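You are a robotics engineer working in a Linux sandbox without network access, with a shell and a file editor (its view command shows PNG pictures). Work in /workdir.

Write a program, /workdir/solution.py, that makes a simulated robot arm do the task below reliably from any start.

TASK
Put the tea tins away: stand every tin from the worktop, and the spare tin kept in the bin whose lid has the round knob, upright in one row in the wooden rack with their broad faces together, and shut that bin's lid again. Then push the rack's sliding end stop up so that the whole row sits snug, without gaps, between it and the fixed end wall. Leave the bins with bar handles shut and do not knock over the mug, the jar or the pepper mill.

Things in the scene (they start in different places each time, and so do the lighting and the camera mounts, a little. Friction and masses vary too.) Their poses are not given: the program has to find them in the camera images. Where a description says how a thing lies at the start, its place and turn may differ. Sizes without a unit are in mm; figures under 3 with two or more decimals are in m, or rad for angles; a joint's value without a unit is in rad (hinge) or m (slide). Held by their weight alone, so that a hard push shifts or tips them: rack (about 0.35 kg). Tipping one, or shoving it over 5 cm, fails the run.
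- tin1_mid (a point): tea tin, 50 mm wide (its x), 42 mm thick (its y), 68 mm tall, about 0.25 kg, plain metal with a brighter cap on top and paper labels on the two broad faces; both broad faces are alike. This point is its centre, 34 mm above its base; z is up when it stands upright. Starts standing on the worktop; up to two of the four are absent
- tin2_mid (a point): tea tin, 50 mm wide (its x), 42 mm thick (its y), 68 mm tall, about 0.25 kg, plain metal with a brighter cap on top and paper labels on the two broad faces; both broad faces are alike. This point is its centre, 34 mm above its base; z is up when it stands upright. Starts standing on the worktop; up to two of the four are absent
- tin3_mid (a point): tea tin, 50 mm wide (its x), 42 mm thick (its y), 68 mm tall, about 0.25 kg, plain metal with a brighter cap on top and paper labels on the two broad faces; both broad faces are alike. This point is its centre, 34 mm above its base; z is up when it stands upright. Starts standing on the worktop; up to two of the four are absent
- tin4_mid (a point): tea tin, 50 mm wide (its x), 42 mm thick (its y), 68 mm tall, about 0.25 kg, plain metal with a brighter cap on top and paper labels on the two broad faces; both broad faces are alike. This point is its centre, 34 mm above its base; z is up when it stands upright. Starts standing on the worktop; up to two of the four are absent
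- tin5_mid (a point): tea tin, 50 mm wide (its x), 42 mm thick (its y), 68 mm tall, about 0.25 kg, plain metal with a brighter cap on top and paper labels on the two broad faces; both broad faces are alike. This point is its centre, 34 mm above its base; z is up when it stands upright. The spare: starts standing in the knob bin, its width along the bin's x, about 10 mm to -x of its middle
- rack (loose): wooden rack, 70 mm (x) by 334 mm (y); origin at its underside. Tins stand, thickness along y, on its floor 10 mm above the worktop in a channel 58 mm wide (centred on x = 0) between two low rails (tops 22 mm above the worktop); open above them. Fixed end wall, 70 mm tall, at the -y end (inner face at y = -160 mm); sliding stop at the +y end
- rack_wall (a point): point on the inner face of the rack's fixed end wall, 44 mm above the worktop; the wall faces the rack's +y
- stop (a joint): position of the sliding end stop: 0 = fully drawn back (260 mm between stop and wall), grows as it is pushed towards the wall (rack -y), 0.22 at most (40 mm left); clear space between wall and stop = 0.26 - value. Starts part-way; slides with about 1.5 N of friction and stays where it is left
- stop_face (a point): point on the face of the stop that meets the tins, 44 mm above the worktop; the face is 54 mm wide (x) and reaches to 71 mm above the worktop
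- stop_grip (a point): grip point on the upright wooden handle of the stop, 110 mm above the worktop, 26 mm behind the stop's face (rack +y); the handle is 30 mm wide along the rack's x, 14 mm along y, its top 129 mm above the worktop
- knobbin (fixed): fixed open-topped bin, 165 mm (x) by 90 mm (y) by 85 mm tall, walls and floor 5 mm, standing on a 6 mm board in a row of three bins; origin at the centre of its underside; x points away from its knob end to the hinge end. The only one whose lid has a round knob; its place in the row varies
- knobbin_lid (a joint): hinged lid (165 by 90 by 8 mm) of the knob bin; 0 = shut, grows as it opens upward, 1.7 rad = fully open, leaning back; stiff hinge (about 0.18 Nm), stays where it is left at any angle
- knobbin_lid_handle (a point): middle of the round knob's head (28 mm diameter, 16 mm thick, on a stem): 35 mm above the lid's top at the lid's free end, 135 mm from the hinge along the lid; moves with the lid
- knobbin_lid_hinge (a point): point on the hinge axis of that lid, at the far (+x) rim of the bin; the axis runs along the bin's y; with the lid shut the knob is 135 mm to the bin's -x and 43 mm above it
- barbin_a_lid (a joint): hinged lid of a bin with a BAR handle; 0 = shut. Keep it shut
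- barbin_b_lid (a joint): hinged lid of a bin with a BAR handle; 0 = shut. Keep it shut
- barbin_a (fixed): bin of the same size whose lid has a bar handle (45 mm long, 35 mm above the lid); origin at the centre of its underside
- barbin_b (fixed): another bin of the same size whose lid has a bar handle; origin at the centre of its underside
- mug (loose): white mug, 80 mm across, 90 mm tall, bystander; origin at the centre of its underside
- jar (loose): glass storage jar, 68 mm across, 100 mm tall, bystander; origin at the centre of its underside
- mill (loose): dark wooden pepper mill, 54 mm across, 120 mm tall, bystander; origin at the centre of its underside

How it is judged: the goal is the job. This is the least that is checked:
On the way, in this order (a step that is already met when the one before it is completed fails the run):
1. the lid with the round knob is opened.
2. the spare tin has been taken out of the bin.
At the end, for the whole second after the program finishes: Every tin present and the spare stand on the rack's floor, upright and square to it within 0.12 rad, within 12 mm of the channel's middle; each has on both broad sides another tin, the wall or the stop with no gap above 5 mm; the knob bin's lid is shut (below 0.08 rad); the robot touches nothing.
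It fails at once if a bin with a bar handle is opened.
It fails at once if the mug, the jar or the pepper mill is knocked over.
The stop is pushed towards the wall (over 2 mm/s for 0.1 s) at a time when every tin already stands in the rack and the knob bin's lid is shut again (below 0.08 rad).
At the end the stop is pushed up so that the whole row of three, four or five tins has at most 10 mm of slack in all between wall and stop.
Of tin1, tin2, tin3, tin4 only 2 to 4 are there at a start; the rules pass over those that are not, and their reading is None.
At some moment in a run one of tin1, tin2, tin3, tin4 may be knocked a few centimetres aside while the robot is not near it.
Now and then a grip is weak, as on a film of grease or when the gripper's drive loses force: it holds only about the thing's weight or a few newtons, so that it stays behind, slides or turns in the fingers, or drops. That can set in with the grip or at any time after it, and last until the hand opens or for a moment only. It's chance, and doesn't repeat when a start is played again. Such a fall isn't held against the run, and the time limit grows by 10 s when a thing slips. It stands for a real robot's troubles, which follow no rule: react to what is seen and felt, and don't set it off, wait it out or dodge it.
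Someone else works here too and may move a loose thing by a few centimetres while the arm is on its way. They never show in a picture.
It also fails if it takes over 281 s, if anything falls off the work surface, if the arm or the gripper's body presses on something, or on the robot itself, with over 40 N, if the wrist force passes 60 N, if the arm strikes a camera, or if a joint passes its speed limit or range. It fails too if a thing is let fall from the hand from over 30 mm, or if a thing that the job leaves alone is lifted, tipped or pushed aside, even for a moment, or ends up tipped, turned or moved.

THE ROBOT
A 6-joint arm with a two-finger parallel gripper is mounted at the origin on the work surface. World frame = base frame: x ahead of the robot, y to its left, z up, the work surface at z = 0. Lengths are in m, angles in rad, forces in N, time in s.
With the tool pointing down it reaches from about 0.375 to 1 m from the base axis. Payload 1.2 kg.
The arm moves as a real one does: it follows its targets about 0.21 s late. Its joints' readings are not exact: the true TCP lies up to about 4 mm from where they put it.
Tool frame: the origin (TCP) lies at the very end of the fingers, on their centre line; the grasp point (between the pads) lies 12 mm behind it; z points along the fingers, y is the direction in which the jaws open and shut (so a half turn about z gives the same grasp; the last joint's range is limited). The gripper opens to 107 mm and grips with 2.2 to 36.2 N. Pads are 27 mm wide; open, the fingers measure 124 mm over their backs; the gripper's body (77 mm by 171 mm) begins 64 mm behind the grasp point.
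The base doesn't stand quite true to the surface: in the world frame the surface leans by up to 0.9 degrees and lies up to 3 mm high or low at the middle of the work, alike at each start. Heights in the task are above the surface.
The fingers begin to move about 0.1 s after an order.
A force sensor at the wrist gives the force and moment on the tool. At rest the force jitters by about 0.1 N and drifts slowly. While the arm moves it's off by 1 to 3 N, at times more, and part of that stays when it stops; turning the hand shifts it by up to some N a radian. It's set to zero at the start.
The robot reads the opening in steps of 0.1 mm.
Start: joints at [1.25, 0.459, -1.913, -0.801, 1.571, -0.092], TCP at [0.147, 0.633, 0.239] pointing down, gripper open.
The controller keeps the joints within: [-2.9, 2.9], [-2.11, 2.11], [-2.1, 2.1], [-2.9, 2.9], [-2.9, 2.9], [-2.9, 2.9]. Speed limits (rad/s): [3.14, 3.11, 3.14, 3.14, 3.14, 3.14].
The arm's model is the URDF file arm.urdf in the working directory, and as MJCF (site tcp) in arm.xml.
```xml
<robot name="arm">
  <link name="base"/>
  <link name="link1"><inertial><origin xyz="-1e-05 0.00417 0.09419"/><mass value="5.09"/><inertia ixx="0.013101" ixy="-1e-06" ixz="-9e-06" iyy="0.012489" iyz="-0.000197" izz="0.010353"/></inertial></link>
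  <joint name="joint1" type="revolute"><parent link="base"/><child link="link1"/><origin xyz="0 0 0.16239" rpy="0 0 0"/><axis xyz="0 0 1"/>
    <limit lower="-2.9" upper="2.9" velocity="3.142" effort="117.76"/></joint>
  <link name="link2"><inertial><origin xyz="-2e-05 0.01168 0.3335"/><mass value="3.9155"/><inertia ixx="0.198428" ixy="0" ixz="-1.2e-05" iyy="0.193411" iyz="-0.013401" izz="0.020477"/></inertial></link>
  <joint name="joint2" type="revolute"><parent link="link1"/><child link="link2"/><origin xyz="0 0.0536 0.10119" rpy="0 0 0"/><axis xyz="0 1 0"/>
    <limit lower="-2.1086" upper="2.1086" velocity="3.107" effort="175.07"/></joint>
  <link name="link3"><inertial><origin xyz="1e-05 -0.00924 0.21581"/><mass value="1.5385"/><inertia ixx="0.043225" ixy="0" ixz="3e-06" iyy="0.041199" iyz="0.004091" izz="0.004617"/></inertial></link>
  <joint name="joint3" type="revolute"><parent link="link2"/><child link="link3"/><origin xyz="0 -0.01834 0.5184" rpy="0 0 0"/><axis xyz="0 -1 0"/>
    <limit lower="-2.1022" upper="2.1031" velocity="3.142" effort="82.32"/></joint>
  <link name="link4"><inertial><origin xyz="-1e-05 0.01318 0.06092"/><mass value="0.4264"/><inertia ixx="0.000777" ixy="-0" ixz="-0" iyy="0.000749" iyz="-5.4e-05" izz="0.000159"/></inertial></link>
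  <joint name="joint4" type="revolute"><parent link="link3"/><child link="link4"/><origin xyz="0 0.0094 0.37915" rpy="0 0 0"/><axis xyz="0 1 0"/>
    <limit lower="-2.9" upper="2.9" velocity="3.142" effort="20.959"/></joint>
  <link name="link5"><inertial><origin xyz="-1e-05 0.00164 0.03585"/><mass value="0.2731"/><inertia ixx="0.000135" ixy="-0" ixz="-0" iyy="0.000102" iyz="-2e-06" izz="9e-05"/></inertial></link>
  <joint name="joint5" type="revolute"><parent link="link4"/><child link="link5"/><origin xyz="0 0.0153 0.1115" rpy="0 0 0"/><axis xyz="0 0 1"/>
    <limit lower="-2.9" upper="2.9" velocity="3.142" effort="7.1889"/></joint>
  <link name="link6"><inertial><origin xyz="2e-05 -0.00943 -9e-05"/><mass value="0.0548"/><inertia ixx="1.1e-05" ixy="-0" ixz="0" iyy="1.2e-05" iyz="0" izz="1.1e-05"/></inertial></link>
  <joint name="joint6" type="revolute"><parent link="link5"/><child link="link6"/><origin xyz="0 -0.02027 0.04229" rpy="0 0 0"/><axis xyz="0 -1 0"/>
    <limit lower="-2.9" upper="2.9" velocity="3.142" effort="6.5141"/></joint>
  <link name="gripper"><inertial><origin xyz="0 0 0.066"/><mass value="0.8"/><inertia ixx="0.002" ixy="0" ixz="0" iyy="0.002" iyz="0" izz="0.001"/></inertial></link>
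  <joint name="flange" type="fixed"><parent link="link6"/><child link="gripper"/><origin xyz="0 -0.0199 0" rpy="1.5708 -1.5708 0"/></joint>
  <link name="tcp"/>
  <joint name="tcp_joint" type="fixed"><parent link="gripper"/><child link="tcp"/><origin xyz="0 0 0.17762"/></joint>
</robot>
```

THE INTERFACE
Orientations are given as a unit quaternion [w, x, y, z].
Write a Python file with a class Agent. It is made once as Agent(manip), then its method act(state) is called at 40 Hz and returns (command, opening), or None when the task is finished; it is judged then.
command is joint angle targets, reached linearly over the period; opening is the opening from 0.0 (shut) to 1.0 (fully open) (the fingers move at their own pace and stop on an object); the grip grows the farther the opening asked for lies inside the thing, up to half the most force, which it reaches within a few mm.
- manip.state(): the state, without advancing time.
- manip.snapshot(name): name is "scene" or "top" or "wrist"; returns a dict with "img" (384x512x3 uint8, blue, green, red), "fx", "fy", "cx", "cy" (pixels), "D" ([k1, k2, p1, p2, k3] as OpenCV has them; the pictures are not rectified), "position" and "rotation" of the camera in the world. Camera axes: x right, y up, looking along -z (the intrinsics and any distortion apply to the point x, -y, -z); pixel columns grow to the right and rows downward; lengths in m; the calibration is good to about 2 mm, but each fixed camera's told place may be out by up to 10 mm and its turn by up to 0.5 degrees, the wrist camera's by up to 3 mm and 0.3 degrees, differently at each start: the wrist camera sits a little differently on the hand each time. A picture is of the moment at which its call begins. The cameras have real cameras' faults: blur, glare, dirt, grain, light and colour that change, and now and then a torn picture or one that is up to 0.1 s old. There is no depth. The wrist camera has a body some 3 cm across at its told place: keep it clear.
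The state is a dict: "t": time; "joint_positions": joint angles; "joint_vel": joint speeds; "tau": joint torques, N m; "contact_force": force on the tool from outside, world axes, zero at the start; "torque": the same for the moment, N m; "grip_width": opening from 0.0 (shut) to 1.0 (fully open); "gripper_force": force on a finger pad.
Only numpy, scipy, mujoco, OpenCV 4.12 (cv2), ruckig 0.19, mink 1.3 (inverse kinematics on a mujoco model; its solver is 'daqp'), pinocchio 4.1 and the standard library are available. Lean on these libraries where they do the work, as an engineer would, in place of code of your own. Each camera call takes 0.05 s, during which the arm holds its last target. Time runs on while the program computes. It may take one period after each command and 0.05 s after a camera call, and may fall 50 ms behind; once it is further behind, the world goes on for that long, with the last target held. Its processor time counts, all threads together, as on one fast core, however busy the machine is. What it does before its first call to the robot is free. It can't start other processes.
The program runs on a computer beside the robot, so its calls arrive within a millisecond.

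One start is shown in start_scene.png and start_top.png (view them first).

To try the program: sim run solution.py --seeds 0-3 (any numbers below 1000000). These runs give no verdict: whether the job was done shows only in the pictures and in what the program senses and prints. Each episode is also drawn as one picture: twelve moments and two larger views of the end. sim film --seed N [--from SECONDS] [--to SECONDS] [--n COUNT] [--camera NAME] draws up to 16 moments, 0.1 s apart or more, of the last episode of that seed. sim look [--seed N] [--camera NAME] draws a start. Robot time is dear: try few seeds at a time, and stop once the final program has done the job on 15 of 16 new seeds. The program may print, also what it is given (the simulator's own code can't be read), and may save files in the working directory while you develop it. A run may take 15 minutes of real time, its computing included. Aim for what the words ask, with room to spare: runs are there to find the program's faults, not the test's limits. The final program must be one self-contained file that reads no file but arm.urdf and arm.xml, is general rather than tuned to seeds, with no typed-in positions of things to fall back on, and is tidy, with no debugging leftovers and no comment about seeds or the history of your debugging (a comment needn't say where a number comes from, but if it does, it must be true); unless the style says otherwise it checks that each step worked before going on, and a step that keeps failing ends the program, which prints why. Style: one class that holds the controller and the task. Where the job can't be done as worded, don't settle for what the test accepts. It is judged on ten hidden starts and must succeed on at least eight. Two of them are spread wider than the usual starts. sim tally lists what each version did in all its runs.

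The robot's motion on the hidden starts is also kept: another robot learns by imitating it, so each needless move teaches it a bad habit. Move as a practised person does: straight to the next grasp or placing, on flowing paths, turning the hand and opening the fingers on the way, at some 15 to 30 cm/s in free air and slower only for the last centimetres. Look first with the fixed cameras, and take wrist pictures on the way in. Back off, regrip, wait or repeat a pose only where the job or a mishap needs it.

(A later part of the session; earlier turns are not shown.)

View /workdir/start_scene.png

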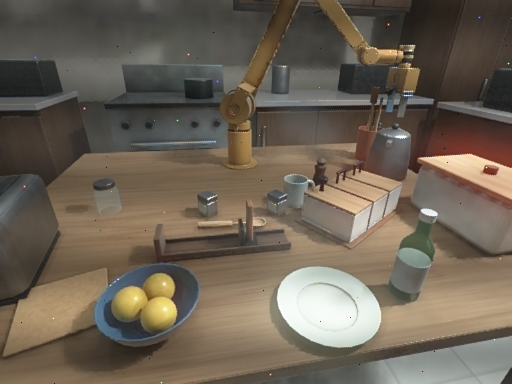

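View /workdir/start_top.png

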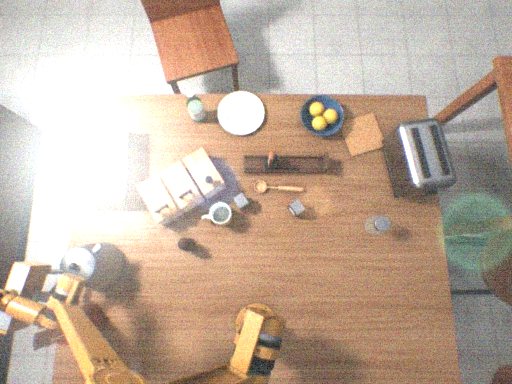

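```bash
cd /workdir; python - <<'E'
s=open('solution.py').read()
head=s[:s.index('class Agent:')]
head=head.replace("SURFACE = np.array([0.0, 0.0, 0.0])   # worktop height = SURFACE . (1, x, y)","SURFACE = np.array([0.0003, 0.0, 0.004])   # worktop height = SURFACE . (1, x, y), measured by touch")
head=head.replace("TIN = np.array([0.050, 0.042, 0.068])","""TIN = (0.050, 0.042, 0.068)
LYING = ((0.050, 0.068, 0.042), (0.042, 0.068, 0.050))    # a fallen tin's sizes, its long side along y""")
head=head.replace("from scipy import ndimage\n","from scipy import ndimage\nfrom scipy.optimize import linear_sum_assignment\n")
head=head.replace("def scan(view, model, area, yaws, step):","def scan(view, model, area, yaws, step, height=0.0):").replace("[standing(x, y, yaw) for yaw in yaws]","[standing(x, y, yaw, height) for yaw in yaws]")
head=head.replace("def greyness(view):","def greyness(view, window=9):").replace("small, 30, 9)","small, 30, window)")
head=head.replace("def block_shape(size):\n","@functools.cache\ndef block_shape(size):\n").replace("import itertools\n","import functools\nimport itertools\n")
head=head.replace("JAR_SHAPE =","MUG_HANDLE = shape([], ([((0.043, y, 0.068), (0.066, y, 0.068)) for y in (-0.006, 0.006)], 0.004, 1.0))\nJAR_SHAPE =")
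head=head.replace('''def wrap(angle''','''def tilt_of(T):
    return np.arccos(np.clip(T[2, 2], -1, 1))


def about(point, rotvec):
    """A turn about a point."""
    return frame(point, rotvec) @ frame(-np.asarray(point, float))


def apart(a, b):
    """Distance in plan."""
    return np.linalg.norm(np.asarray(a)[..., :2] - np.asarray(b)[..., :2], axis=-1)


def wrap(angle''')
head=head.replace('''UP = np.array([0, 0, 1.0, 0, 0, 0])
''','''CAMERA = box((0.058, 0.096), (-0.02, 0.02), (-0.18, -0.138))
UP = np.array([0, 0, 1.0, 0, 0, 0])
PLACING_GAP = 0.004       # kept from the neighbour while a tin goes down into the rack
''')
head=head.replace('''def progress(t''','''def hand_pose(T, near_yaw):
    """The inverse of hand_frame."""
    swing = Rotation.align_vectors([T[:3, 2]], [(0, 0, -1)])[0].as_rotvec()
    yaw = yaw_of(frame(rotvec=-swing) @ T)
    return np.r_[T[:3, 3], near_yaw + wrap(yaw - near_yaw), swing[:2]]


def backed(pose, distance):
    """A hand pose drawn back along the fingers."""
    return pose - np.r_[distance * hand_frame(pose)[:3, 2], 0, 0, 0]


def clearance(pose, gap, points):
    """Least distance from the fingers, the gripper's body and the camera to any of the points."""
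    fingers = box((-PAD_HALF, PAD_HALF), (-gap / 2 - FINGER, gap / 2 + FINGER), (-BODY_ABOVE, 0))
    local = apply(np.linalg.inv(hand_frame(pose)), points)
    return min(np.linalg.norm(np.maximum(np.maximum(b[0] - local, local - b[1]), 0), axis=1).min()
               for b in (fingers, BODY, CAMERA))


def hand_blocks(tool, gap):
    """The parts of the hand that hide things from the wrist camera."""
    parts = [box((-0.06, 0.009), (-0.1, 0.1), (-0.085, -BODY_ABOVE))]
    for s in (-1, 1):
        parts += [box((-0.016, 0.016), sorted((s * (gap / 2 - 0.001), s * (gap / 2 + 0.011))), (-0.08, 0.002)),
                  box((-0.02, 0.018), sorted((s * (gap / 2 - 0.001), s * (gap / 2 + 0.05))), (-0.08, -0.068))]
    return [(tool, b) for b in parts]


def progress(t''')
open('dev/part1.py','w').write(head)
E
cat > dev/part2.py <<'E'
class Agent:
    """The controller and the task. The task is a generator that act() advances at every control step."""

    def __init__(self, manip):
        self.manip = manip
        self.model = mujoco.MjModel.from_xml_path('arm.xml')
        self.data = mujoco.MjData(self.model)
        # Within these ranges the wrist stays folded inward; near full reach the hand leans instead.
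        self.model.jnt_range[2:] = [(-2.07, -0.25), (0.5, 2.86), (-2.86, -0.3), (-2.86, 2.86)]
        self.arm = mink.Configuration(self.model)
        self.reach_task = mink.FrameTask('tcp', 'site', position_cost=1.0, orientation_cost=0.03)
        self.limits = [mink.ConfigurationLimit(self.model)]
        self.rectifiers = {}
        self.camera_shift = {name: np.zeros(3) for name in ('top', 'scene', 'wrist')}

        self.state, self.now = None, 0.0
        self.joints, self.fold = None, None
        self.origin, self.strokes = None, []
        self.gap = self.next_gap = FULL_GAP
        self.clear_above = 0.0    # the fingers take up next_gap once the TCP is above this height
        self.gripped = None       # width of what the fingers should be holding
        self.held = None          # pose of the held tin in the tool frame

        self.bins = self.bin = self.votes = self.lid_plan = self.rack = self.first_top_view = None
        self.stop_y, self.lid_angle = 0.0, 0.0
        self.bystanders = []
        self.tins = []            # still to be put away
        self.row = []             # put away: poses in the rack's frame, from the wall on
        self.task = self.put_tins_away()

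    def act(self, state):
        self.state = state
        self.now += np.clip(state['t'] - self.now, PERIOD, 0.1) if self.time_left() else state['t'] - self.now
        try:
            if self.gripped and self.width() < self.gripped - 0.005:
                self.gripped = None
                self.task.throw(InterruptedError('it slipped from the fingers'))
            else:
                deadline = time.process_time() + 0.014
                while next(self.task) is BUSY and time.process_time() < deadline:
                    pass
        except StopIteration:
            return None
        except RuntimeError as why:
            print(f'Giving up: {why}.')
            return None
        if self.tool()[2, 3] > self.clear_above:
            self.gap, self.clear_above = self.next_gap, 0.0
        return self.joint_targets(), float(np.clip(self.gap / FULL_GAP, 0, 1))

    # ---- the task

    def put_tins_away(self):
        yield from self.calibrate_wrist_camera()
        yield from self.survey()
        yield from self.swing_lid(shut=False)
        spare = new_tin(self.bin @ frame((-0.010, 0, BIN_FLOOR)))
        self.tins.append(spare)
        yield from self.stow(spare)
        yield from self.swing_lid(shut=True)
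        while self.tins:
            yield from self.stow(self.next_tin())
        yield from self.push_stop()
        print(f'Done: {len(self.row)} tins stand snug in the rack and the lid is shut.')

    def stow(self, tin):
        """Bring one tin into the row, from wherever it ends up on the way."""
        for _ in range(10):
            try:
                if tin.lost and not (yield from self.recover(tin)):
                    return
                yield from self.make_room()
                if not (yield from self.pick(tin)):
                    tin.lost = True
                elif tin.size != TIN or tin.grip.crosswise:
                    yield from self.set_down(tin)
                elif (yield from self.place(tin)):
                    return
            except InterruptedError:
                print(f'A tin slipped from the fingers at {self.now:.1f} s.')
                self.halt()
                self.let_go(tin, tin.size[0] + 0.02)
        raise RuntimeError('a tin keeps failing to go into the rack')

    # ---- the controller: the hand's path is a sum of overlapping strokes

    def tool(self, joints=None):
        self.data.qpos[:] = self.state['joint_positions'] if joints is None else joints
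        mujoco.mj_kinematics(self.model, self.data)
        T = frame(self.data.site_xpos[0])
        T[:3, :3] = self.data.site_xmat[0].reshape(3, 3)
        return T

    def width(self):
        return self.state['grip_width'] * FULL_GAP

    def solve(self, pose, joints, steps):
        self.arm.update(joints)
        self.reach_task.set_target(mink.SE3.from_matrix(hand_frame(pose)))
        for _ in range(steps):
            velocity = mink.solve_ik(self.arm, [self.reach_task], 1.0, 'daqp', damping=1e-6, limits=self.limits)
            self.arm.integrate_inplace(velocity, 1.0)
        return self.arm.q.copy()

    def solve_afresh(self, pose):
        bearing = np.arctan2(pose[1], pose[0]) - 0.1
        guess = [bearing, 0.9, -1.3, 2.5, -np.pi / 2, np.clip(bearing - pose[3] - np.pi, -2.8, 2.8)]
        return self.solve(pose, np.array(guess), 10)

    def reachable(self, pose):
        """Whether the arm can take the pose exactly, with its wrist well above the worktop."""
        error = np.abs(self.tool(self.solve_afresh(pose)) - hand_frame(pose))
        return error[:3, :3].max() < 0.01 and error[:3, 3].max() < 0.001 and self.data.body('link4').xpos[2] > 0.17

    def joint_targets(self):
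        if self.origin is None:
            self.joints = self.state['joint_positions'] if self.joints is None else self.joints
            return self.joints
        self.origin = self.origin + sum(s.path(1.0) for s in self.strokes if s.start + s.duration <= self.now)
        self.strokes = [s for s in self.strokes if s.start + s.duration > self.now]
        self.joints = self.solve(self.pose_at(self.now), self.joints, 2)
        if self.fold and self.now < self.fold.start + self.fold.duration:
            return self.joints + self.fold.path(progress(self.now - self.fold.start, self.fold.duration))
        self.fold = None
        return self.joints

    def pose_at(self, t):
        return self.origin + sum(s.path(progress(min(t - s.start, s.duration), s.duration)) for s in self.strokes)

    def goal(self):
        return self.pose_at(np.inf)

    def time_left(self):
        return max([0.0] + [s.start + s.duration - self.now for s in self.strokes + [self.fold] if s])

    def add_stroke(self, path, duration, delay=0.0):
        self.strokes.append(Record(path=path, duration=duration, start=self.now + max(delay, 0.0)))

    def shift(self, change, speed, overlap=np.inf):
        """Add a straight stroke, beginning `overlap` before the planned motion ends (at once by default)."""
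        self.add_stroke(lambda u: change * u, stroke_time(change, speed), self.time_left() - overlap)

    def move(self, pose, speed, overlap=np.inf):
        self.shift(pose - self.goal(), speed, overlap)

    def halt(self):
        """Drop the planned motion."""
        self.origin, self.strokes = self.pose_at(self.now), []

    def pause(self, duration):
        end = self.now + duration
        while self.now < end:
            yield

    def arrive(self, settle=LAG):
        yield from self.pause(self.time_left() + settle)

    def press(self, direction, limit, settle=LAG):
        """Finish the planned motion, unless the force along `direction` grows by `limit`; True if it does."""
        end = self.now + self.time_left() + settle
        free = self.state['contact_force'] @ direction
        while self.now < end:
            yield
            force = self.state['contact_force'] @ direction
            if force - free > limit:
                self.halt()
                self.origin[:3] = self.tool()[:3, 3]
                return True
        return False

    def fold_wrist(self, pose):
        """Swing to a first pose while folding the wrist inward, which the near side of the worktop needs."""
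        start = self.joints
        self.origin, self.joints = pose, self.solve_afresh(pose)
        offset, arch = start - self.joints, np.array([0, -0.2, 0, 0, 0, 0])
        self.fold = Record(start=self.now, duration=3.6, path=lambda u: offset * (1 - u) + arch * np.sin(np.pi * u))

    def travel(self, pose, below=0.0, lowest=0.0):
        """Rise, cross and sink to a pose in one arch, over all that stands on the way."""
        start = self.goal()
        across = (pose - start) * (1 - UP)
        shares = np.linspace(0, 1, 41)
        track = start[:2] + shares[:, None] * across[:2]
        needed = np.full(len(shares), lowest)
        for centre, radius, top in self.skyline(below):
            near = apart(track, centre) < radius + 0.05
            needed[near] = np.maximum(needed[near], top + 0.014)
        needed[-1] = min(needed[-1], pose[2])
        peak = max(needed.max(), start[2], pose[2])
        up, down = UP * (peak - start[2]), UP * (pose[2] - peak)
        t_up, t_across, t_down = stroke_time(up, CLIMB), stroke_time(across, CRUISE), stroke_time(down, CLIMB)
        t = np.linspace(0, t_across, 60)
        done = progress(t, t_across)
        under_way = done * max(np.linalg.norm(across[:2]), 0.05 * np.abs(across[3:]).max()) > 0.001
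        floor = np.where(under_way, np.interp(done, shares, needed), 0) - 0.003
        wait = max(self.time_left() - RAMP, 0.0)
        early = np.linspace(0, RAMP, 10)
        planned = [self.pose_at(self.now + wait + e)[2] for e in early]
        delays = np.arange(0, t_up + t_across, 0.05)
        cross = next((d for d in delays
                      if (np.interp(t + d, early, planned) + up[2] * progress(t + d, t_up) >= floor).all()), t_up)
        sink = next((d for d in delays
                     if d >= t_across - t_down and (peak + down[2] * progress(t - d, t_down) >= floor).all()), t_across)
        for change, duration, delay in ((up, t_up, 0), (across, t_across, cross), (down, t_down, cross + sink)):
            if np.abs(change).max() > 1e-4:
                self.add_stroke(lambda u, change=change: change * u, duration, wait + delay)

    def skyline(self, below):
        """What the fingertips, with a load hanging `below` them, must pass over: (centre, radius, height)."""
        things = [(b.pose[:3, 3], b.radius + 0.03, b.height) for b in self.bystanders]
        things += [(tin.pose[:3, 3], 0.06, tin.pose[2, 3] + TIN[2]) for tin in self.tins]
        things += [(apply(self.rack, (0, y, 0)), 0.05, RACK_FLOOR + TIN[2]) for y in np.linspace(-0.16, 0.16, 7)]
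        things += [(apply(self.rack, (0, self.stop_y + HANDLE_BEHIND, 0)), 0.02, HANDLE_TOP)]
        things += [(self.bins[:3, 3], 0.22, 0.142)]
        if self.lid_angle > 0.1:
            edge = apply(self.lid_frame(self.lid_angle), [(-0.165, y, 0) for y in (-0.035, 0, 0.035)])
            knob = apply(self.lid_frame(self.lid_angle), KNOB)
            things += [(p, 0.015, p[2]) for p in edge] + [(p, 0.06, p[2] - BODY_ABOVE - below) for p in edge]
            things += [(knob, 0.0, knob[2] + 0.014)]
        return [(centre, radius, top + below) for centre, radius, top in things]

    def obstacles(self, but):
        """Points on everything known to stand about, but one tin."""
        handles = np.array([HINGE + KNOB + (0, y + k * BIN_PITCH, 0.008)
                            for k in (-1, 0, 1) for y in np.linspace(-0.027, 0.027, 5)])
        points = [apply(self.rack, self.rack_model().points), apply(self.bins, BINS_SHAPE.points),
                  apply(self.bins, handles)]
        points += [apply(b.pose, b.points) for b in self.bystanders]
        points += [apply(tin.pose, block_shape(tin.size).points) for tin in self.tins if tin is not but]
        points = np.vstack(points)
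        return np.vstack([points, points * (1, 1, 0.6)])

    def set_gap(self, gap):
        self.gap = self.next_gap = gap

    def grip(self, width):
        """Close on a thing of the given width; True if that is what the fingers found."""
        self.set_gap(width - 0.010)
        yield from self.pause(0.2)
        for _ in range(40):
            before = self.width()
            yield from self.pause(0.04)
            if abs(self.width() - before) < 3e-4:
                break
        if -0.003 < self.width() - width < 0.005:
            self.gripped = width
        return self.gripped is not None

    def release(self, gap):
        self.gripped = None
        self.set_gap(gap)
        yield from self.pause(0.24)

    def home_in(self, observe, aim):
        """Take wrist pictures on the way in and steer by them, until two in a row agree close to the goal."""
        while self.time_left() > 1.15 or self.time_left() > 0.7 and apart(self.tool()[:3, 3], self.goal()) > 0.07:
            yield
        seen = misses = 0
        for _ in range(16):
            found = yield from observe(self.look('wrist'))
            seen, misses = (seen + 1, 0) if found else (0, misses + (self.time_left() == 0))
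            if misses >= 3:
                break
            if found:
                change = aim() - self.goal()
                small = np.linalg.norm(change[:2]) < 0.0025 and abs(change[2]) < 0.008 and np.abs(change[3:]).max() < 0.05
                if not small:
                    self.shift(change, 0.15)
                elif seen >= 2 and self.time_left() < RAMP:
                    return True
            yield from self.pause(np.clip(self.time_left() - RAMP - 0.05, 0.05, 0.15))
        return False

    # ---- looking about

    def look(self, name, count=1):
        state = self.manip.state()
        shots = [self.manip.snapshot(name) for _ in range(count)]
        shot, tool = shots[0], self.tool(state['joint_positions'])
        K = np.array([[shot['fx'], 0, shot['cx']], [0, shot['fy'], shot['cy']], [0, 0, 1]])
        if name not in self.rectifiers:
            self.rectifiers[name] = cv2.initUndistortRectifyMap(
                K, np.array(shot['D'], float), None, K, shot['img'].shape[1::-1], cv2.CV_16SC2)
        picture = np.median([s['img'] for s in shots], 0).astype(np.uint8) if count > 1 else shot['img']
        picture = cv2.remap(picture, *self.rectifiers[name], cv2.INTER_LINEAR, borderMode=cv2.BORDER_REPLICATE)
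        R = Rotation.from_quat(shot['rotation'], scalar_first=True).as_matrix() * (1, -1, -1)
        if name != 'wrist':
            return make_view(picture, K, R, shot['position'] + self.camera_shift[name])
        view = make_view(picture, K, R, shot['position'] + tool[:3, :3] @ self.camera_shift[name],
                         hand_blocks(tool, state['grip_width'] * FULL_GAP))
        view.tool, view.coarse = tool, halved(view)
        return view

    def calibrate_wrist_camera(self):
        """Find where the camera sits on the hand, from where it sees the fingers."""
        fingers, found = finger_shape(self.width()), []
        shifts = np.array(list(itertools.product(np.arange(-0.005, 0.0051, 0.0008), repeat=3)))
        for _ in range(3):
            view = self.look('wrist')
            view.blocks.clear()
            T, _ = best_match([view], fingers, [view.tool], shifts)
            T = refine(view, fingers, T, (0.003, 0.003, 0.003, 0, 0, 0), widths=(1.2, 1.0, 0.8))
            found.append((np.linalg.inv(view.tool) @ T)[:3, 3])
            yield
        self.camera_shift['wrist'] = -np.median(found, 0)

    def survey(self):
        """First look, with the fixed cameras. The arm sets off as soon as the knob is found."""
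        views = [self.look(name, 3) for name in ('top', 'scene')]
        seen = yield from find_fixture(views, BINS_SHAPE, BINS_AREA, np.arange(-0.5, 1.3, 0.05), 'bins')
        self.bins = mean_pose(seen)
        self.votes = sum(knob_votes(view, T) for view, T in zip(views, seen))
        self.choose_bin()
        self.fold_wrist(self.knob_pose(0.0) + 0.10 * UP)
        seen = yield from find_fixture(views, RACK_SHAPE, RACK_AREA, np.arange(-0.6, 0.61, 0.05), 'rack')
        self.rack = mean_pose(seen)
        ys = np.arange(-0.12, STOP_BACK_Y + 0.004, 0.002)
        scores = sum(match(view, STOP_SHAPE, [T], ys[:, None] * T[:3, 1])[0] for view, T in zip(views, seen))
        self.stop_y = ys[scores.argmax()]
        for name, view, T in zip(('top', 'scene'), views, seen):
            self.camera_shift[name] = self.rack[:3, 3] - T[:3, 3]
            view.eye = view.eye + self.camera_shift[name]
        self.first_top_view = views[0]
        self.bystanders, self.tins = yield from find_loose_things(views, self.rack, self.bins, [TIN])
        if len(self.tins) < 2:
            raise RuntimeError('fewer than two tins can be found on the worktop')

    # ---- the lid

    def choose_bin(self):
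        self.bin = self.bins @ frame((0, (self.votes.argmax() - 1) * BIN_PITCH, 0))

    def lid_frame(self, angle):
        return self.bin @ frame(HINGE, (0, angle, 0))

    def knob_pose(self, angle, lean=None):
        """Hand pose that holds the knob, jaws along the hinge so that the knob can turn between the pads."""
        if lean is None:
            widest, full_lean = self.lid_limits()
            lean = full_lean * angle / widest
        return backed(np.r_[apply(self.lid_frame(angle), KNOB), yaw_of(self.bin) - np.pi, -lean * self.bin[:2, 1]], -0.017)

    def lid_limits(self):
        """Widest opening, and the hand's lean there, that the arm reaches with the fingers clear of the lid."""
        if self.lid_plan is None:
            for lean in np.arange(0.2, 0.58, 0.04):
                self.lid_plan = min(1.67, 2.04 - lean), lean
                if self.reachable(backed(self.knob_pose(*self.lid_plan), 0.02)):
                    break
        return self.lid_plan

    def see_bins(self, view):
        poses = [self.bins @ frame(rotvec=(0, 0, a)) for a in np.arange(-2, 3) * 0.02]
        T, _ = best_match([view.coarse], BINS_SHAPE, poses, square_grid(0.024, 0.002))
        yield BUSY
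        T = refine(view, BINS_SHAPE, T, (0.005, 0.005, 0, 0, 0, 0.03))
        if fit_score(view.coarse, BINS_SHAPE, T) < 0.35:
            return False
        self.bins, chosen = T, self.votes.argmax()
        self.votes[chosen] += knob_votes(view, T)[chosen]
        if self.votes.argmax() != chosen:
            self.lid_plan = None
        self.choose_bin()
        return True

    def see_lid(self, view):
        """Measure the lid's angle. The open bin's rim has a shut lid's outline, but no wood inside it."""
        angles = np.arange(0, 1.72, 0.015)
        poses = [self.lid_frame(a) for a in angles]
        scores = match(view.coarse, LID_SHAPE, poses, np.zeros((1, 3)))[:, 0]
        yield BUSY
        inside = np.array([(x, y, 0) for x in (-0.15, -0.11, -0.07, -0.03) for y in (-0.022, 0.022)])
        _, _, weights = outline(view, Record(boxes=[], points=inside, tangents=0 * inside + (0, 1, 0), weights=1.0),
                                poses[0][None])
        grey = sample(greyness(view.coarse, 21), project(view.coarse, apply(poses[0], inside)))
        hollow = np.median(grey[weights[0] > 0]) if weights.any() else 0.0
        k = (scores - 0.5 * hollow * (angles < 0.3) - 0.1 * np.abs(angles - self.lid_angle)).argmax()
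        if scores[k] < 0.35:
            return False
        T = np.linalg.inv(self.bin) @ refine(view, LID_SHAPE, poses[k], (0.0005, 0.002, 0.0005, 0, 0.03, 0))
        self.lid_angle = max(np.arctan2(T[0, 2], T[0, 0]), 0.0)
        return True

    def swing_lid(self, shut):
        for _ in range(5):
            def gate():
                return backed(self.knob_pose(self.lid_angle), 0.045)

            self.next_gap = 0.05
            if not self.fold and np.linalg.norm((gate() - self.goal())[:3]) > 0.03:
                self.travel(backed(gate(), 0.03))
            self.move(gate(), SINK, RAMP)
            if not (yield from self.home_in(self.see_bins if self.lid_angle == 0 else self.see_lid, gate)):
                continue
            start, end = self.lid_angle, 0.0 if shut else self.lid_limits()[0]
            self.move(self.knob_pose(start), SINK, RAMP)
            try:
                if not (yield from self.press(UP[:3], 8.0, 0.1)) and (yield from self.grip(0.028)):
                    yield from self.turn_lid(start, end)
            except InterruptedError:
                print(f'The knob slipped from the fingers at {self.now:.1f} s.')
                self.halt()
            yield from self.release(0.05)
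            view = self.look('wrist')
            self.move(backed(self.goal(), 0.045), CLIMB)
            yield from self.see_lid(view)
            if self.lid_angle < 0.04 if shut else self.lid_angle > end - 0.07:
                return
        raise RuntimeError('the lid will not ' + ('shut' if shut else 'open'))

    def turn_lid(self, start, end):
        first = self.knob_pose(start)
        self.add_stroke(lambda u: self.knob_pose(start + u * (end - start)) - first, abs(end - start) / 1.0 + RAMP)
        while self.time_left() > 0.3:
            self.lid_angle = start + (end - start) * progress(self.now - self.strokes[-1].start - LAG,
                                                              self.strokes[-1].duration)
            yield
        yield from self.press(UP[:3], 10.0, 0.15)
        self.lid_angle = end

    # ---- taking a tin

    def in_bin(self, point):
        return self.lid_angle > 0.3 and (np.abs(apply(np.linalg.inv(self.bin), point))[:2] < (0.075, 0.04)).all()

    def support(self, point):
        """Height above the worktop of what a tin at this place would stand on."""
        if self.in_bin(point):
            return BIN_FLOOR
        for T, half, height in ((self.bins, (0.0825, 0.145), 0.099), (self.rack, (0.02, 0.16), RACK_FLOOR)):
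            if (np.abs(apply(np.linalg.inv(T), point))[:2] < half).all():
                return height
        return 0.0

    def spot_tins(self, view, centre, size, tiles):
        """Tins of one resting size that a wrist picture shows about a place, other than those in the row."""
        model, step, yaws, height = block_shape(size), 0.003, np.arange(24) * np.pi / 24, self.support(centre)
        if self.in_bin(centre):
            view.blocks += [(self.bin, box((-0.0825, 0.0825), y, (0, HINGE[2]))) for y in ((-0.15, -0.04), (0.04, 0.15))]
        half = tiles * TILE * step / 2
        scores = yield from scan(view.coarse, model, [(c - half, c + half - step) for c in centre[:2]], yaws, step, height)
        best = scores.max(0)
        spots = np.moveaxis(np.indices(best.shape), 0, -1) * step + centre[:2] - half
        for T in self.row:
            best[apart(spots, (self.rack @ T)[:3, 3]) < 0.03] = 0
        found = []
        while len(found) < tiles and best.max() > 0.33:
            i, j = np.unravel_index(best.argmax(), best.shape)
            best[apart(spots, spots[i, j]) < 0.038] = 0
            T = standing(*spots[i, j], yaws[scores[:, i, j].argmax()], height)
            T = raised(view, T, size, self.support(T[:3, 3]) - height)
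            fits = [refine(view, model, T @ frame(rotvec=(0, 0, a)), (0.005, 0.005, 0, 0, 0, 0.1)) for a in (0, np.pi / 2)]
            found.append(max((new_tin(T, size, fit_score(view, model, T)) for T in fits), key=lambda t: t.score))
            yield BUSY
        return [tin for tin in found if tin.score > 0.42]

    def see_tins(self, view, target):
        """Update the tin to be taken and all that stands close by, any of which may have been moved."""
        centre = target.pose[:3, 3]
        for b in self.bystanders:
            if not target.seen and apart(b.pose[:3, 3], centre) < 0.15:
                T, score = best_match([view.coarse], b.shape, [b.pose], square_grid(0.045, 0.002))
                b.pose = T if score > 0.55 else b.pose
        tiles = 1 if target.seen or self.in_bin(centre) else 3
        found = yield from self.spot_tins(view, centre, TIN, tiles)
        known = [t for t in self.tins if t is target or t.size == TIN and apart(t.pose[:3, 3], centre) < 0.05 * tiles]
        costs = np.array([[min(apart(t.pose[:3, 3], f.pose[:3, 3]), 0.09) for f in found] for t in known])
        target.seen, matched = False, set()
        for i, j in zip(*linear_sum_assignment(costs)):
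            if costs[i, j] < 0.09:
                known[i].pose, known[i].score = found[j].pose, 1.0
                target.seen |= known[i] is target
                matched.add(j)
        for j, tin in enumerate(found):
            if j not in matched and tin.score > 0.65 and len(self.tins) + len(self.row) < 5 and all(
                    apart(t.pose[:3, 3], tin.pose[:3, 3]) > 0.07 for t in self.tins):
                self.tins.append(tin)
        return target.seen

    def grasp_pose(self, tin, grip):
        """Jaws across the tin's x, or its y if crosswise, with the least turn of the hand."""
        T = tin.pose @ frame(rotvec=(0, 0, np.pi / 2 * grip.crosswise))
        highest = np.arctan2(T[1, 3], T[0, 3]) - 0.5
        middle = yaw_of(self.bin) - np.pi / 2 if self.in_bin(T[:3, 3]) else min(self.goal()[3], highest - np.pi / 2)
        yaw = middle + wrap(yaw_of(T) + np.pi / 2 - middle, np.pi)
        hand = T @ frame((0, grip.slide, tin.size[2] - grip.depth), (-grip.lean, 0, 0))
        pose = hand_pose(hand @ hand_frame(np.r_[0, 0, 0, np.pi / 2 * np.sign(wrap(yaw - yaw_of(T))), 0, 0]), yaw)
        if self.in_bin(T[:3, 3]):
            # The folded wrist passes just over the open lid's edge: hold high and lean away from it.
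            pose[2] = max(pose[2], self.bin[2, 3] + 0.061)
            pose[4:] -= 0.08 * self.bin[:2, 1]
        return pose

    def choose_grip(self, tin):
        """Set the most usual grip that keeps the hand clear of the tin's neighbours; returns its clearance."""
        if tin.size != TIN:
            grips = [Record(crosswise=False, lean=lean, depth=tin.size[2] - 0.017, margin=margin, slide=0.008)
                     for lean in (0.7, 0.5, 0.35, 0.2, 0.0) for margin in (0.011, 0.006)]
        else:
            grips = [Record(crosswise=crosswise, lean=0.0, depth=depth, margin=margin, slide=slide)
                     for crosswise in (False, True) for slide in (0, -0.009, 0.009)
                     for depth in (0.022, 0.011) for margin in (0.008, 0.004)]
        if self.in_bin(tin.pose[:3, 3]):
            tin.grip = grips[0 if tin.size == TIN else -1]
            return 1.0
        points, best = self.obstacles(tin), (-1.0, grips[0])
        points = points[np.argsort(apart(points, tin.pose[:3, 3]))[:700]]
        for grip in [tin.grip] * (tin.grip is not None) + grips:
            pose = self.grasp_pose(tin, grip)
            room = clearance(pose, tin.size[grip.crosswise] + 2 * grip.margin, points)
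            if room > best[0] and (grip.lean == 0 or self.reachable(pose) and self.reachable(backed(pose, 0.05))):
                best = room, grip
                if room > (0.002 if grip is tin.grip else 0.0035):
                    break
        tin.grip = best[1]
        return best[0]

    def next_tin(self):
        """The nearest tin among those that are easiest to take."""
        def cost(tin):
            tin.grip = None
            tight = self.choose_grip(tin) < 0.0035
            return (apart(tin.pose[:3, 3], self.goal()) + 2 * tight + 1.5 * tin.grip.crosswise + (tin.score < 0.66)
                    + 0.5 * (tin.grip.slide != 0 or tin.grip.margin < 0.008 or tin.grip.depth < 0.02))
        return min(self.tins, key=cost)

    def pick(self, tin):
        """Take a tin; True if it is held."""
        def gate():
            self.choose_grip(tin)
            self.next_gap = tin.size[tin.grip.crosswise] + 2 * tin.grip.margin
            return backed(self.grasp_pose(tin, tin.grip), tin.grip.depth + 0.014 + 0.008 * self.in_bin(tin.pose[:3, 3]))

        tin.seen, tin.grip = False, None
        if tin.size == TIN and tilt_of(tin.pose) < 0.05:
            if np.linalg.norm((gate() - self.goal())[:3]) > 0.06:
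                self.travel(gate() + 0.05 * UP)
            self.move(gate(), SINK, RAMP)
            if not (yield from self.home_in(lambda view: self.see_tins(view, tin), gate)):
                return False
        else:
            self.travel(gate(), lowest=0.17)
        self.move(self.grasp_pose(tin, tin.grip), SINK, RAMP)
        blocked = yield from self.press(UP[:3], 5.0, 0.1)
        if blocked or not (yield from self.grip(tin.size[tin.grip.crosswise])):
            yield from self.release(self.gap if blocked else self.width() + 0.012)
            self.move(backed(self.goal(), 0.04), CLIMB)
            return False
        self.held = np.linalg.inv(self.tool()) @ tin.pose
        self.held[1, 3] -= apply(self.held, (0, 0, tin.size[2] - 0.01))[1]     # the jaws have centred it
        if not tin.grip.crosswise and self.held[1, 0] < 0 and tin.size == TIN:
            self.held = self.held @ frame(rotvec=(0, 0, np.pi))
        self.tins = [t for t in self.tins if t is not tin]
        return True

    def let_go(self, tin, gap):
        """Open the hand on a tin whose resting place then has to be looked for."""
        x, y, _ = apply(self.tool() @ self.held, (0, 0, tin.size[2] / 2))
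        tin.pose = standing(x, y, yaw_of(self.tool() @ self.held), self.support((x, y, 0)))
        tin.lost, self.held, self.gripped = True, None, None
        self.set_gap(gap)
        self.tins.append(tin)

    # ---- mishaps

    def recover(self, tin):
        """Find a lost tin. False if nothing is left to do for it: it stands in the row, or never was a tin."""
        others = [t for t in self.tins if t is not tin]
        found = yield from self.search_near(tin.pose[:3, 3], others)
        if found is None:
            self.travel(np.r_[self.bins[:2, 3] * 0.9, 0.28, yaw_of(self.bins) - np.pi, 0, 0])
            yield from self.arrive()
            views = [self.look(name, 3) for name in ('top', 'scene')]
            self.bystanders, tins = yield from find_loose_things(views, self.rack, self.bins, [TIN, *LYING])
            for candidate in tins:
                if found is None and all(apart(t.pose[:3, 3], candidate.pose[:3, 3]) > 0.05 for t in others):
                    found = yield from self.search_near(candidate.pose[:3, 3], others)
        if found is None:
            if tin.score > 0.75:
                raise RuntimeError('a tin is lost and cannot be found')
            self.tins = others
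            return False
        tin.pose, tin.size, tin.lost = found.pose, found.size, False
        if tin.size == TIN and self.join_row(tin.pose):
            self.tins = others
            return False
        return True

    def search_near(self, centre, others):
        """Look down on a place from close by for a tin that stands, lies or leans there."""
        yaw = min(self.goal()[3], np.arctan2(centre[1], centre[0]) - 0.5)
        for back, height in ((0.0, 0.125), (0.06, 0.19)):
            pose = np.r_[centre[:2] - back * np.array([np.cos(yaw), np.sin(yaw)]), self.support(centre) + height, yaw, 0, 0]
            if apart(pose, self.goal()) < 0.02:
                self.move(self.goal() + (max(pose[2] - self.goal()[2], 0)) * UP, CLIMB, RAMP)
            else:
                self.travel(pose + max(self.goal()[2] - pose[2], 0) * UP if self.lid_angle > 0.3 else pose)
            yield from self.arrive(0.3)
            view, found = self.look('wrist'), []
            for size in (TIN, *LYING):
                found += yield from self.spot_tins(view, centre, size, 3 if back == 0 else 5)
            found = [f for f in found if all(apart(t.pose[:3, 3], f.pose[:3, 3]) > 0.03 for t in others)]
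            if found:
                return max(found, key=lambda f: f.score)
        return None

    def set_down(self, tin):
        """Stand the held tin on a free spot, to be taken from there in the usual way."""
        raise RuntimeError('set down')

    # ---- the rack

    def rack_model(self):
        return assembly([(RACK_SHAPE, frame()), (STOP_SHAPE, frame((0, self.stop_y, 0))),
                         *((TIN_SHAPE, T) for T in self.row)])

    def row_end(self):
        return self.row[-1][1, 3] + TIN[1] / 2 if self.row else WALL_Y

    def join_row(self, pose):
        """Count a tin to the row if it stands square in the channel, next in line."""
        T = np.linalg.inv(self.rack) @ pose
        gap = T[1, 3] - TIN[1] / 2 - self.row_end()
        if abs(T[0, 3]) > 0.007 or not -0.005 < gap < 0.007 or abs(wrap(yaw_of(T), np.pi)) > 0.08 or tilt_of(T) > 0.08:
            return False
        self.row.append(frame((*T[:2, 3], RACK_FLOOR)))
        return True

    def see_held(self, view):
        """Update how the tin sits in the fingers, where it may have slid or turned."""
        pads = (0, 0, 0.058)
        T = refine(view, TIN_SHAPE, view.tool @ self.held, (0.0007, 0.001, 0.001, 0.015, 0.02, 0.005))
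        poses = [view.tool @ self.held @ about(pads, (a, b, 0)) for a in np.arange(-7, 8) * 0.06 for b in (-0.07, 0, 0.07)]
        shifts = np.array([(x, 0, z) for x in np.arange(-0.009, 0.0091, 0.0015)
                           for z in np.arange(-0.012, 0.021, 0.002)]) @ view.tool[:3, :3].T
        moved, _ = best_match([view.coarse], TIN_SHAPE, poses, shifts)
        yield BUSY
        moved = refine(view, TIN_SHAPE, moved, (0.0007, 0.003, 0.003, 0.05, 0.03, 0.005))
        as_was, as_moved = (fit_score(view, TIN_SHAPE, pose) for pose in (T, moved))
        if max(as_was, as_moved) > 0.35:
            self.held = np.linalg.inv(view.tool) @ (moved if as_moved > as_was + 0.1 else T)

    def see_rack(self, view):
        """Update the rack, then the last tin of the row and the stop if they show."""
        if self.held is not None:
            yield from self.see_held(view)
            view.blocks.append((view.tool @ self.held, TIN_SHAPE.boxes[0] + [[-0.002], [0.002]]))
        model, pivot = self.rack_model(), apply(np.linalg.inv(self.rack), view.eye) * (0, 1, 0)
        poses = [self.rack @ about(pivot, (0, 0, a)) for a in np.arange(-2, 3) * 0.02]
        T, score = best_match([view.coarse], model, poses, square_grid(0.016 if self.row else 0.024, 0.002))
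        yield BUSY
        if score < 0.3:
            return False
        pivoted = assembly([(model, frame(-pivot))])
        self.rack = refine(view, pivoted, T @ frame(pivot), (0.004, 0.004, 0, 0, 0, 0.01)) @ frame(-pivot)
        self.see_stop(view, 0.008)
        return True

    def see_stop(self, view, reach):
        blocks = [(self.rack @ T, TIN_SHAPE.boxes[0]) for T in self.row[-1:]]
        shifts = np.arange(-reach, reach, 0.001)[:, None] * self.rack[:3, 1]
        T, score = best_match([view.coarse], STOP_SHAPE, [self.rack @ frame((0, self.stop_y, 0))], shifts, blocks)
        if score > 0.4:
            T = refine(view, STOP_SHAPE, T, (0.001, 0.002, 0, 0, 0, 0), blocks)
            self.stop_y = (np.linalg.inv(self.rack) @ T)[1, 3]
        return score > 0.4

    def find_rack_again(self):
        """After the rack has been moved: look for it about its old place with the fixed cameras."""
        views = [self.look(name) for name in ('top', 'scene')]
        poses = [self.rack @ frame(rotvec=(0, 0, a)) for a in np.arange(-10, 11) * 0.03]
        T, score = best_match(views, self.rack_model(), poses, square_grid(0.07, 0.005))
        if score < 0.2:
            raise RuntimeError('the rack cannot be found')
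        self.rack = T

    def place_pose(self, gap, height):
        """Hand pose that holds the tin upright over the next place in the row."""
        slot = frame((0, self.row_end() + TIN[1] / 2 + gap, RACK_FLOOR + height))
        return hand_pose(self.rack @ slot @ np.linalg.inv(self.held), -np.pi / 2)

    def place(self, tin):
        """Stand the held tin at the end of the row; True if it is seen to stand there."""
        def gate():
            return self.place_pose(PLACING_GAP, TIN[2] + 0.012)

        self.travel(gate() + 0.035 * UP, self.held[2, 3])
        for _ in range(4):
            self.move(gate(), SINK, RAMP)
            if not (yield from self.home_in(self.see_rack, gate)):
                self.find_rack_again()
                self.travel(gate() + 0.035 * UP, self.held[2, 3])
            elif (yield from self.lower_into_rack()):
                break
        else:
            raise RuntimeError('a tin cannot be lowered into the rack')
        expected = self.tool() @ self.held
        yield from self.release(TIN[0] + 0.018)
        view = self.look('wrist')
        self.clear_above = self.rack[2, 3] + RACK_FLOOR + TIN[2] + 0.004
        self.shift(0.04 * UP, CLIMB)
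        x, y, _ = expected[:3, 3]
        T, _ = best_match([view.coarse], TIN_SHAPE, [standing(x, y, yaw_of(self.rack), RACK_FLOOR)], square_grid(0.006, 0.001))
        T = refine(view, TIN_SHAPE, T, (0.002, 0.002, 0, 0, 0, 0.03))
        if fit_score(view.coarse, TIN_SHAPE, T) > 0.3 and self.join_row(T):
            self.held = None
            return True
        self.let_go(tin, self.gap)
        return False

    def lower_into_rack(self):
        """Down beside the row, then slowly up to it and onto the floor; False if the tin lands on something else."""
        self.move(self.place_pose(PLACING_GAP, 0.017), SINK, RAMP)
        beside = self.place_pose(0.0005, 0.017) - self.goal()
        self.shift(-0.022 * UP, CREEP, RAMP)
        self.shift(beside, CREEP, self.strokes[-1].duration)
        yield from self.press(UP[:3], 3.5, 0.1)

        def height():
            return (np.linalg.inv(self.rack) @ self.tool() @ self.held)[2, 3] - RACK_FLOOR

        if height() > 0.005:
            yield from self.see_held(self.look('wrist'))
        return height() < 0.007

    # ---- the stop

    def pusher_pose(self, stop_y, side, height=0.098):
        """Shut fingers touching the stop's handle, from the wall's side (-1) or from behind (+1)."""
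        y = stop_y + HANDLE_BEHIND + side * (0.007 + PAD_HALF)
        return np.r_[apply(self.rack, (0, y, height)), yaw_of(self.rack) - np.pi / 2, 0, 0]

    def make_room(self):
        """If the next tin would not fit, slide the stop back far enough for all that are left."""
        for _ in range(3):
            if self.stop_y - self.row_end() > TIN[1] + 2.5 * PLACING_GAP:
                return
            target = min(self.row_end() + len(self.tins) * (TIN[1] + 0.0015) + 0.018, STOP_BACK_Y - 0.002)
            self.next_gap = 0.0
            start = self.pusher_pose(self.stop_y - 0.012, -1)
            if apart(start, self.goal()) < 0.1 and abs(start[3] - self.goal()[3]) < 0.2:
                self.move(np.r_[self.goal()[:2], start[2:]], CLIMB, RAMP)
            else:
                self.travel(start)
            self.move(self.pusher_pose(target, -1), 0.08, 0.15)
            yield from self.press(-self.rack[:3, 1], 9.0, 0.15)
            self.stop_y = apply(np.linalg.inv(self.rack), self.tool()[:3, 3])[1] - HANDLE_BEHIND + 0.007 + PAD_HALF
            view = self.look('wrist')
            self.shift(np.r_[-0.008 * self.rack[:3, 1], 0, 0, 0], SINK)
            yield from self.see_rack(view)
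        raise RuntimeError('the stop will not slide back')

    def push_stop(self):
        """Push the stop up until the row is snug, and check that from above."""
        def gate():
            return self.pusher_pose(self.stop_y + 0.012, 1, HANDLE_TOP + 0.012)

        snug = WALL_Y + len(self.row) * TIN[1]
        self.next_gap = 0.0
        for _ in range(3):
            self.travel(gate() + 0.01 * UP)
            self.move(gate(), SINK, RAMP)
            if not (yield from self.home_in(self.see_rack, gate)):
                self.find_rack_again()
                continue
            self.move(self.pusher_pose(self.stop_y + 0.012, 1), SINK, RAMP)
            self.move(self.pusher_pose(min(self.row_end() + 0.005, self.stop_y), 1), 0.07, 0.2)
            self.move(self.pusher_pose(snug - 0.002, 1), 0.02, RAMP)
            yield from self.press(self.rack[:3, 1], 12.0)
            self.shift(np.r_[0.012 * self.rack[:3, 1], 0, 0, 0], SINK)
            self.shift(0.06 * UP, CLIMB, 0.2)
            yield from self.arrive(0.15)
            self.stop_y = snug
            self.row = [frame((T[0, 3], WALL_Y + (k + 0.5) * TIN[1], RACK_FLOOR)) for k, T in enumerate(self.row)]
            if self.measure_slack() < 0.005:
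                return
        raise RuntimeError('the row will not close up')

    def measure_slack(self):
        """Room left between wall and stop beyond the tins' own; the scene camera sees both from the side."""
        view = self.look('scene', 3)
        poses = [self.rack @ frame(rotvec=(0, 0, a)) for a in (-0.02, 0, 0.02)]
        model = self.rack_model()
        T, _ = best_match([view], model, poses, square_grid(0.02, 0.002))
        T = refine(view, model, T, (0.003, 0.003, 0, 0, 0, 0.02))
        stop, _ = best_match([view], STOP_SHAPE, [T @ frame((0, self.stop_y, 0))], np.arange(-0.004, 0.06, 0.001)[:, None] * T[:3, 1])
        slack = (np.linalg.inv(T) @ stop)[1, 3] - self.stop_y
        self.stop_y += max(slack, 0)
        return slack
E
python - <<'E'
h=open('/workdir/dev/part1.py').read()
h=h.replace("    n = 21\n","    n = TILE\n").replace("LOG = np.log","TILE = 21         # places along each side of a tile, within which the same edges are taken to show\nLOG = np.log")
h=h.replace("\n\ndef frame(","""# Where the cameras search: (x range, y range).
BINS_AREA, RACK_AREA, TINS_AREA = ((0.28, 0.77), (0.05, 0.55)), ((0.40, 0.78), (-0.35, 0.14)), ((0.20, 0.70), (-0.54, 0.29))


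def frame(""",1)
h=h.replace("\n\n# ------------------------------------------------------------------ motion",'''

def mean_pose(poses):
    return standing(*np.mean([T[:2, 3] for T in poses], 0), np.mean([yaw_of(T) for T in poses]))


def raised(view, pose, size, rise):
    """A block's pose moved up along the sight line to its top, which keeps that top's place in the picture."""
    ray = view.eye - apply(pose, (0, 0, size[2]))
    return frame(ray * rise / ray[2]) @ pose


def new_tin(pose, size=TIN, score=1.0):
    return Record(pose=pose, size=size, score=score, grip=None, seen=False, lost=False)


def find_fixture(views, model, area, yaws, name):
    """Pose of a large thing as each fixed camera sees it (a generator)."""
    step, total = 0.008, 0
    for view in views:
        total = total + ndimage.maximum_filter((yield from scan(view, model, area, yaws, step)), (1, 4, 4))
    k, i, j = np.unravel_index(total.argmax(), total.shape)
    if total[k, i, j] < 0.6:
        raise RuntimeError(f'the {name} cannot be found')
    poses = [standing(area[0][0] + i * step, area[1][0] + j * step, yaws[k] + a) for a in np.arange(-3, 4) * 0.02]
    return [refine(view, model, best_match([view], model, poses, square_grid(0.024, 0.003))[0],
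                   (0.01, 0.01, 0, 0, 0, 0.05)) for view in views]


def find_loose_things(views, rack, bins, sizes):
    """Mug and jar, and the tins on the worktop, by their outlines and grey tops in both fixed views (a generator)."""
    step = 0.004
    X, Y = np.meshgrid(*(np.arange(low, high, step) for low, high in TINS_AREA), indexing='ij')
    spots = np.stack([X, Y, SURFACE[0] + SURFACE[1] * X + SURFACE[2] * Y], -1)
    free = np.ones(X.shape, bool)
    for T, half in ((rack, (0.05, 0.18)), (bins, (0.1, 0.16))):
        free &= (np.abs(apply(np.linalg.inv(T), spots))[..., :2] > half).any(-1)
    greys, trusts = [], []
    for view in views:
        greys.append(greyness(view))
        trusts.append(sample(exposure_trust(view), project(view, spots + (0, 0, 0.05))))
        yield BUSY

    def evidence(model, yaws, height):
        layers = []
        for view, grey in zip(views, greys):
            edges = (yield from scan(view, model, TINS_AREA, yaws, step))[:, :X.shape[0], :X.shape[1]]
            top = ndimage.uniform_filter(sample(grey, project(view, spots + (0, 0, height))), 7)
            layers.append([cv2.dilate(e + 0.4 * top, np.ones((3, 3))) for e in edges])
            yield BUSY
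        return np.array(layers)

    def strongest(layers):
        total = sum(layer * trust for layer, trust in zip(layers, trusts)) / sum(trusts) * free
        k, i, j = np.unravel_index(total.argmax(), total.shape)
        return k, spots[i, j], total[k, i, j]

    def explain(layers, centre, radius, height):
        """A thing that is found no longer counts as a tin at another place along the same sight line."""
        for view, layer in zip(views, layers):
            ray = spots + (0, 0, TIN[2]) - view.eye
            for z in np.linspace(0.03, height, 4):
                behind = apart(view.eye + ray * (centre[2] + z - view.eye[2]) / ray[..., 2:], centre) < radius
                layer[:, behind] = np.minimum(layer[:, behind], 0.5)

    bystanders = []
    for model, radius, height in ((MUG_SHAPE, 0.040, 0.090), (JAR_SHAPE, 0.034, 0.100)):
        _, centre, _ = strongest((yield from evidence(model, [0.0], height)))
        bystanders.append(Record(pose=standing(*centre[:2], 0), shape=model, points=model.points * (1.04, 1.04, 1),
                                 radius=radius, height=height))
        free &= apart(spots, centre) > radius + 0.018
    mug = bystanders[0]
    mug.pose, _ = best_match(views[:1], assembly([(MUG_SHAPE, frame()), (MUG_HANDLE, frame())]),
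                             [mug.pose @ frame(rotvec=(0, 0, a)) for a in np.arange(48) * np.pi / 24],
                             square_grid(0.006, 0.002))
    mug.points = np.vstack([mug.points, MUG_HANDLE.points])

    yaws, layers, tins = np.arange(12) * np.pi / 12, [], []
    for size in sizes:
        layers.append((yield from evidence(block_shape(size), yaws, size[2])))
    layers = np.concatenate(layers, 1)
    for b in bystanders:
        explain(layers, b.pose[:3, 3], b.radius, b.height)
        yield BUSY
    while len(tins) < 3 + len(sizes):
        k, centre, score = strongest(layers)
        if score < (0.66 if len(tins) >= 2 else 0.5):
            break
        tins.append(new_tin(standing(*centre[:2], yaws[k % len(yaws)]), sizes[k // len(yaws)], score))
        free &= apart(spots, centre) > 0.042
        explain(layers, centre, 0.025, TIN[2])
        yield BUSY
    return bystanders, tins


# ------------------------------------------------------------------ motion''')
h=h.replace("def make_view(picture, K, R, eye, blocks=()):","def make_view(picture, K, R, eye, blocks=None):").replace("K=K, R=R, eye=eye, blocks=blocks)","K=K, R=R, eye=eye, blocks=blocks or [])")
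open('/workdir/solution.py','w').write(h+open('/workdir/dev/part2.py').read())
E
cat > dev/log.py <<'E'
import pickle,time,sys
exec(open('/workdir/solution.py').read())
Base=Agent; _refine=refine; AG=[None]
def refine(view,model,pose,freedom,blocks=(),**k):
    T=_refine(view,model,pose,freedom,blocks,**k); s=AG[0]
    f=sys._getframe(1)
    while f.f_code.co_name.startswith('<'): f=f.f_back
    if hasattr(view,'id'): s.w(1,(s.state['t'],f.f_code.co_name,view.id,vars(model),T,list(view.blocks)+list(blocks)))
    return T
class Agent(Base):
    def __init__(s,m):
        super().__init__(m); s.nv=0; s.f=open('/workdir/data/run_tmp.pkl','wb'); AG[0]=s
        for n in 'swing_lid pick place lower_into_rack recover search_near set_down make_room push_stop home_in press'.split(): s.wrapg(n)
        s.task=s.whole()
    def ev(s,*a): s.w(3,'%.2f '%s.state['t']+' '.join(str(x) for x in a))
    def wrapg(s,n):
        g=getattr(s,n)
        def f(*a,**k):
            t=s.state['t']; r=yield from g(*a,**k); x=''
            if n=='pick' : x=(vars(a[0].grip),a[0].size)
            if n=='lower_into_rack': x=('base',((np.linalg.inv(s.rack)@s.tool()@s.held)[:3,3]*1e3).round(1),'held',(s.held[:3,3]*1e3).round(1),s.held[:2,2].round(3))
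            if n=='place' and r: x=(s.row[-1][:2,3]*1e3).round(1),'stop',round(s.stop_y*1e3,1)
            if n=='swing_lid': x=s.lid_angle
            if n=='make_room': x=s.stop_y
            if n=='search_near' and r: x=(r.size,round(r.score,2),r.pose[:3,3].round(3),round(tilt_of(r.pose),2)); s.ev(n,x); return r
            if s.state['t']>t and (n!='press' or r): s.ev(n,'%.2fs'%(s.state['t']-t),r,x)
            return r
        setattr(s,n,f)
    def measure_slack(s):
        r=super().measure_slack(); s.ev('slack',r); return r
    def whole(s):
        yield from s.put_tins_away()
        if EPILOGUE:
            s.ev('end'); s.next_gap=FULL_GAP
            s.travel(np.r_[apply(s.rack,(0,-.02,.19)),yaw_of(s.rack)-np.pi/2,0,0]); yield from s.arrive(.4)
            v=s.look('wrist'); bl=[(s.rack@T,TIN_SHAPE.boxes[0]) for T in s.row]
            R,_=best_match([v.coarse],RACK_SHAPE,[s.rack],square_grid(.012,.001),bl); R=refine(v,RACK_SHAPE,R,(.004,.004,0,0,0,.02),bl); o=[]
            for i,T in enumerate(s.row):
                b=bl[:i]+bl[i+1:]; A,_=best_match([v],TIN_SHAPE,[R@T],square_grid(.008,.001),b); A=refine(v,TIN_SHAPE,A,(.003,.003,0,0,0,.05),b); A2=np.linalg.inv(R)@A
                o.append((A2[0,3]*1e3,A2[1,3]*1e3,yaw_of(A2),fit_score(v,TIN_SHAPE,A,b)))
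            s.rack=R; s.see_stop(v,.015); o=np.array(o)
            print('CHECK n',len(o),'x',o[:,0].round(1),'gaps',(np.diff(np.r_[-181,o[:,1],s.stop_y*1e3+21])-42).round(1),'yaw',o[:,2].round(2),'s',o[:,3].round(2),'slack %.1f'%(s.stop_y*1e3+160-42*len(o)),'lid %.3f'%s.lid_angle)
    def w(s,k,x): pickle.dump((k,x),s.f); s.f.flush()
    def look(s,name,count=1):
        v=super().look(name,count); v.id=s.nv; s.nv+=1; s.w(2,dict(name=name,t=s.state['t'],raw=v.raw,K=v.K,R=v.R,eye=v.eye,blocks=v.blocks,tool=s.tool(),held=s.held)); return v
    def act(s,st):
        t0=time.process_time()
        try: r=super().act(st)
        except Exception:
            import traceback; print(traceback.format_exc()); r=None
        s.w(0,(st,r,time.process_time()-t0,s.tool(),s.tool(r[0]) if r else s.tool()))
        return r
EPILOGUE=True
E
sed -i 's/o=\[\[\],\[\],\[\]\]/o=[[],[],[],[]]/' dev/draw.py; sed -i 's/L,N,V=load/L,N,V,E=load/' dev/tr.py
cat > dev/show.py <<'E'
import sys,pickle; sys.path.insert(0,'.');sys.path.insert(0,'dev')
import solution as V
from solution import *; from draw import *
np.set_printoptions(suppress=True);L,N,Vs,E=load(sys.argv[1])
t0,t1=(float(sys.argv[2]),float(sys.argv[3])) if len(sys.argv)>3 else (0,999)
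ims={};VV={}
for i,d in enumerate(Vs):
    if t0<=d['t']<=t1:
        VV[i]=make_view(d['raw'],d['K'],d['R'],d['eye']); ims[i]=d['raw'].copy(); cv2.putText(ims[i],'%.1f'%d['t'],(5,20),0,.7,(0,0,255),2)
for t,name,i,m,T,bl in N:
    if i not in ims: continue
    v=VV[i]; sc=fit_score(v,Record(**m),T,bl); tool=Vs[i]['tool']; x=''
    if name=='see_held': H=np.linalg.inv(tool)@T; x=f'held {(H[:3,3]*1e3).round(1)} {H[:2,2].round(3)}'
    if name=='see_lid': x='ang %.3f'%np.arctan2(-T[2,0],T[2,2])
    if len(sys.argv)<5: print(f"{Vs[i]['t']:.2f} #{i} {name} s{sc:.2f}",(T[:3,3]*1e3).round(1),round(yaw_of(T),3),'tcp',(tool[:3,3]*1e3).round(0),x)
    if name!='spot_tins' or sc>.42: draw(V,ims[i],v,Record(**m),T,1,(255,0,255) if name in('see_held','see_stop') else (0,255,0),bl)
I=list(ims.values())
if len(I)>20: I=[I[int(k)] for k in np.linspace(0,len(I)-1,20)]
if I: sheet(I,4,'pics/w.png')
E
cat > dev/ev.py <<'E'
import sys; sys.path.insert(0,'dev')
from draw import *
L,N,V,E=load(sys.argv[1])
for e in E:
    if len(sys.argv)<3 or any(k in e for k in ('False','recover','search','set_down','slack','end')): print('   ',e.replace('array','').replace('np.float64',''))
print('    cpu',sorted(round(l[2],3) for l in L)[-4:])
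E
cat > dev/r.sh <<'E'
for s in "$@"; do rm -f data/run_tmp.pkl; sim run ${P:-dev/log.py} --seeds $s | grep -v '^1 run'; mv data/run_tmp.pkl data/run_$s.pkl; python dev/ev.py $s $Q; done
E
bash dev/r.sh 1
```

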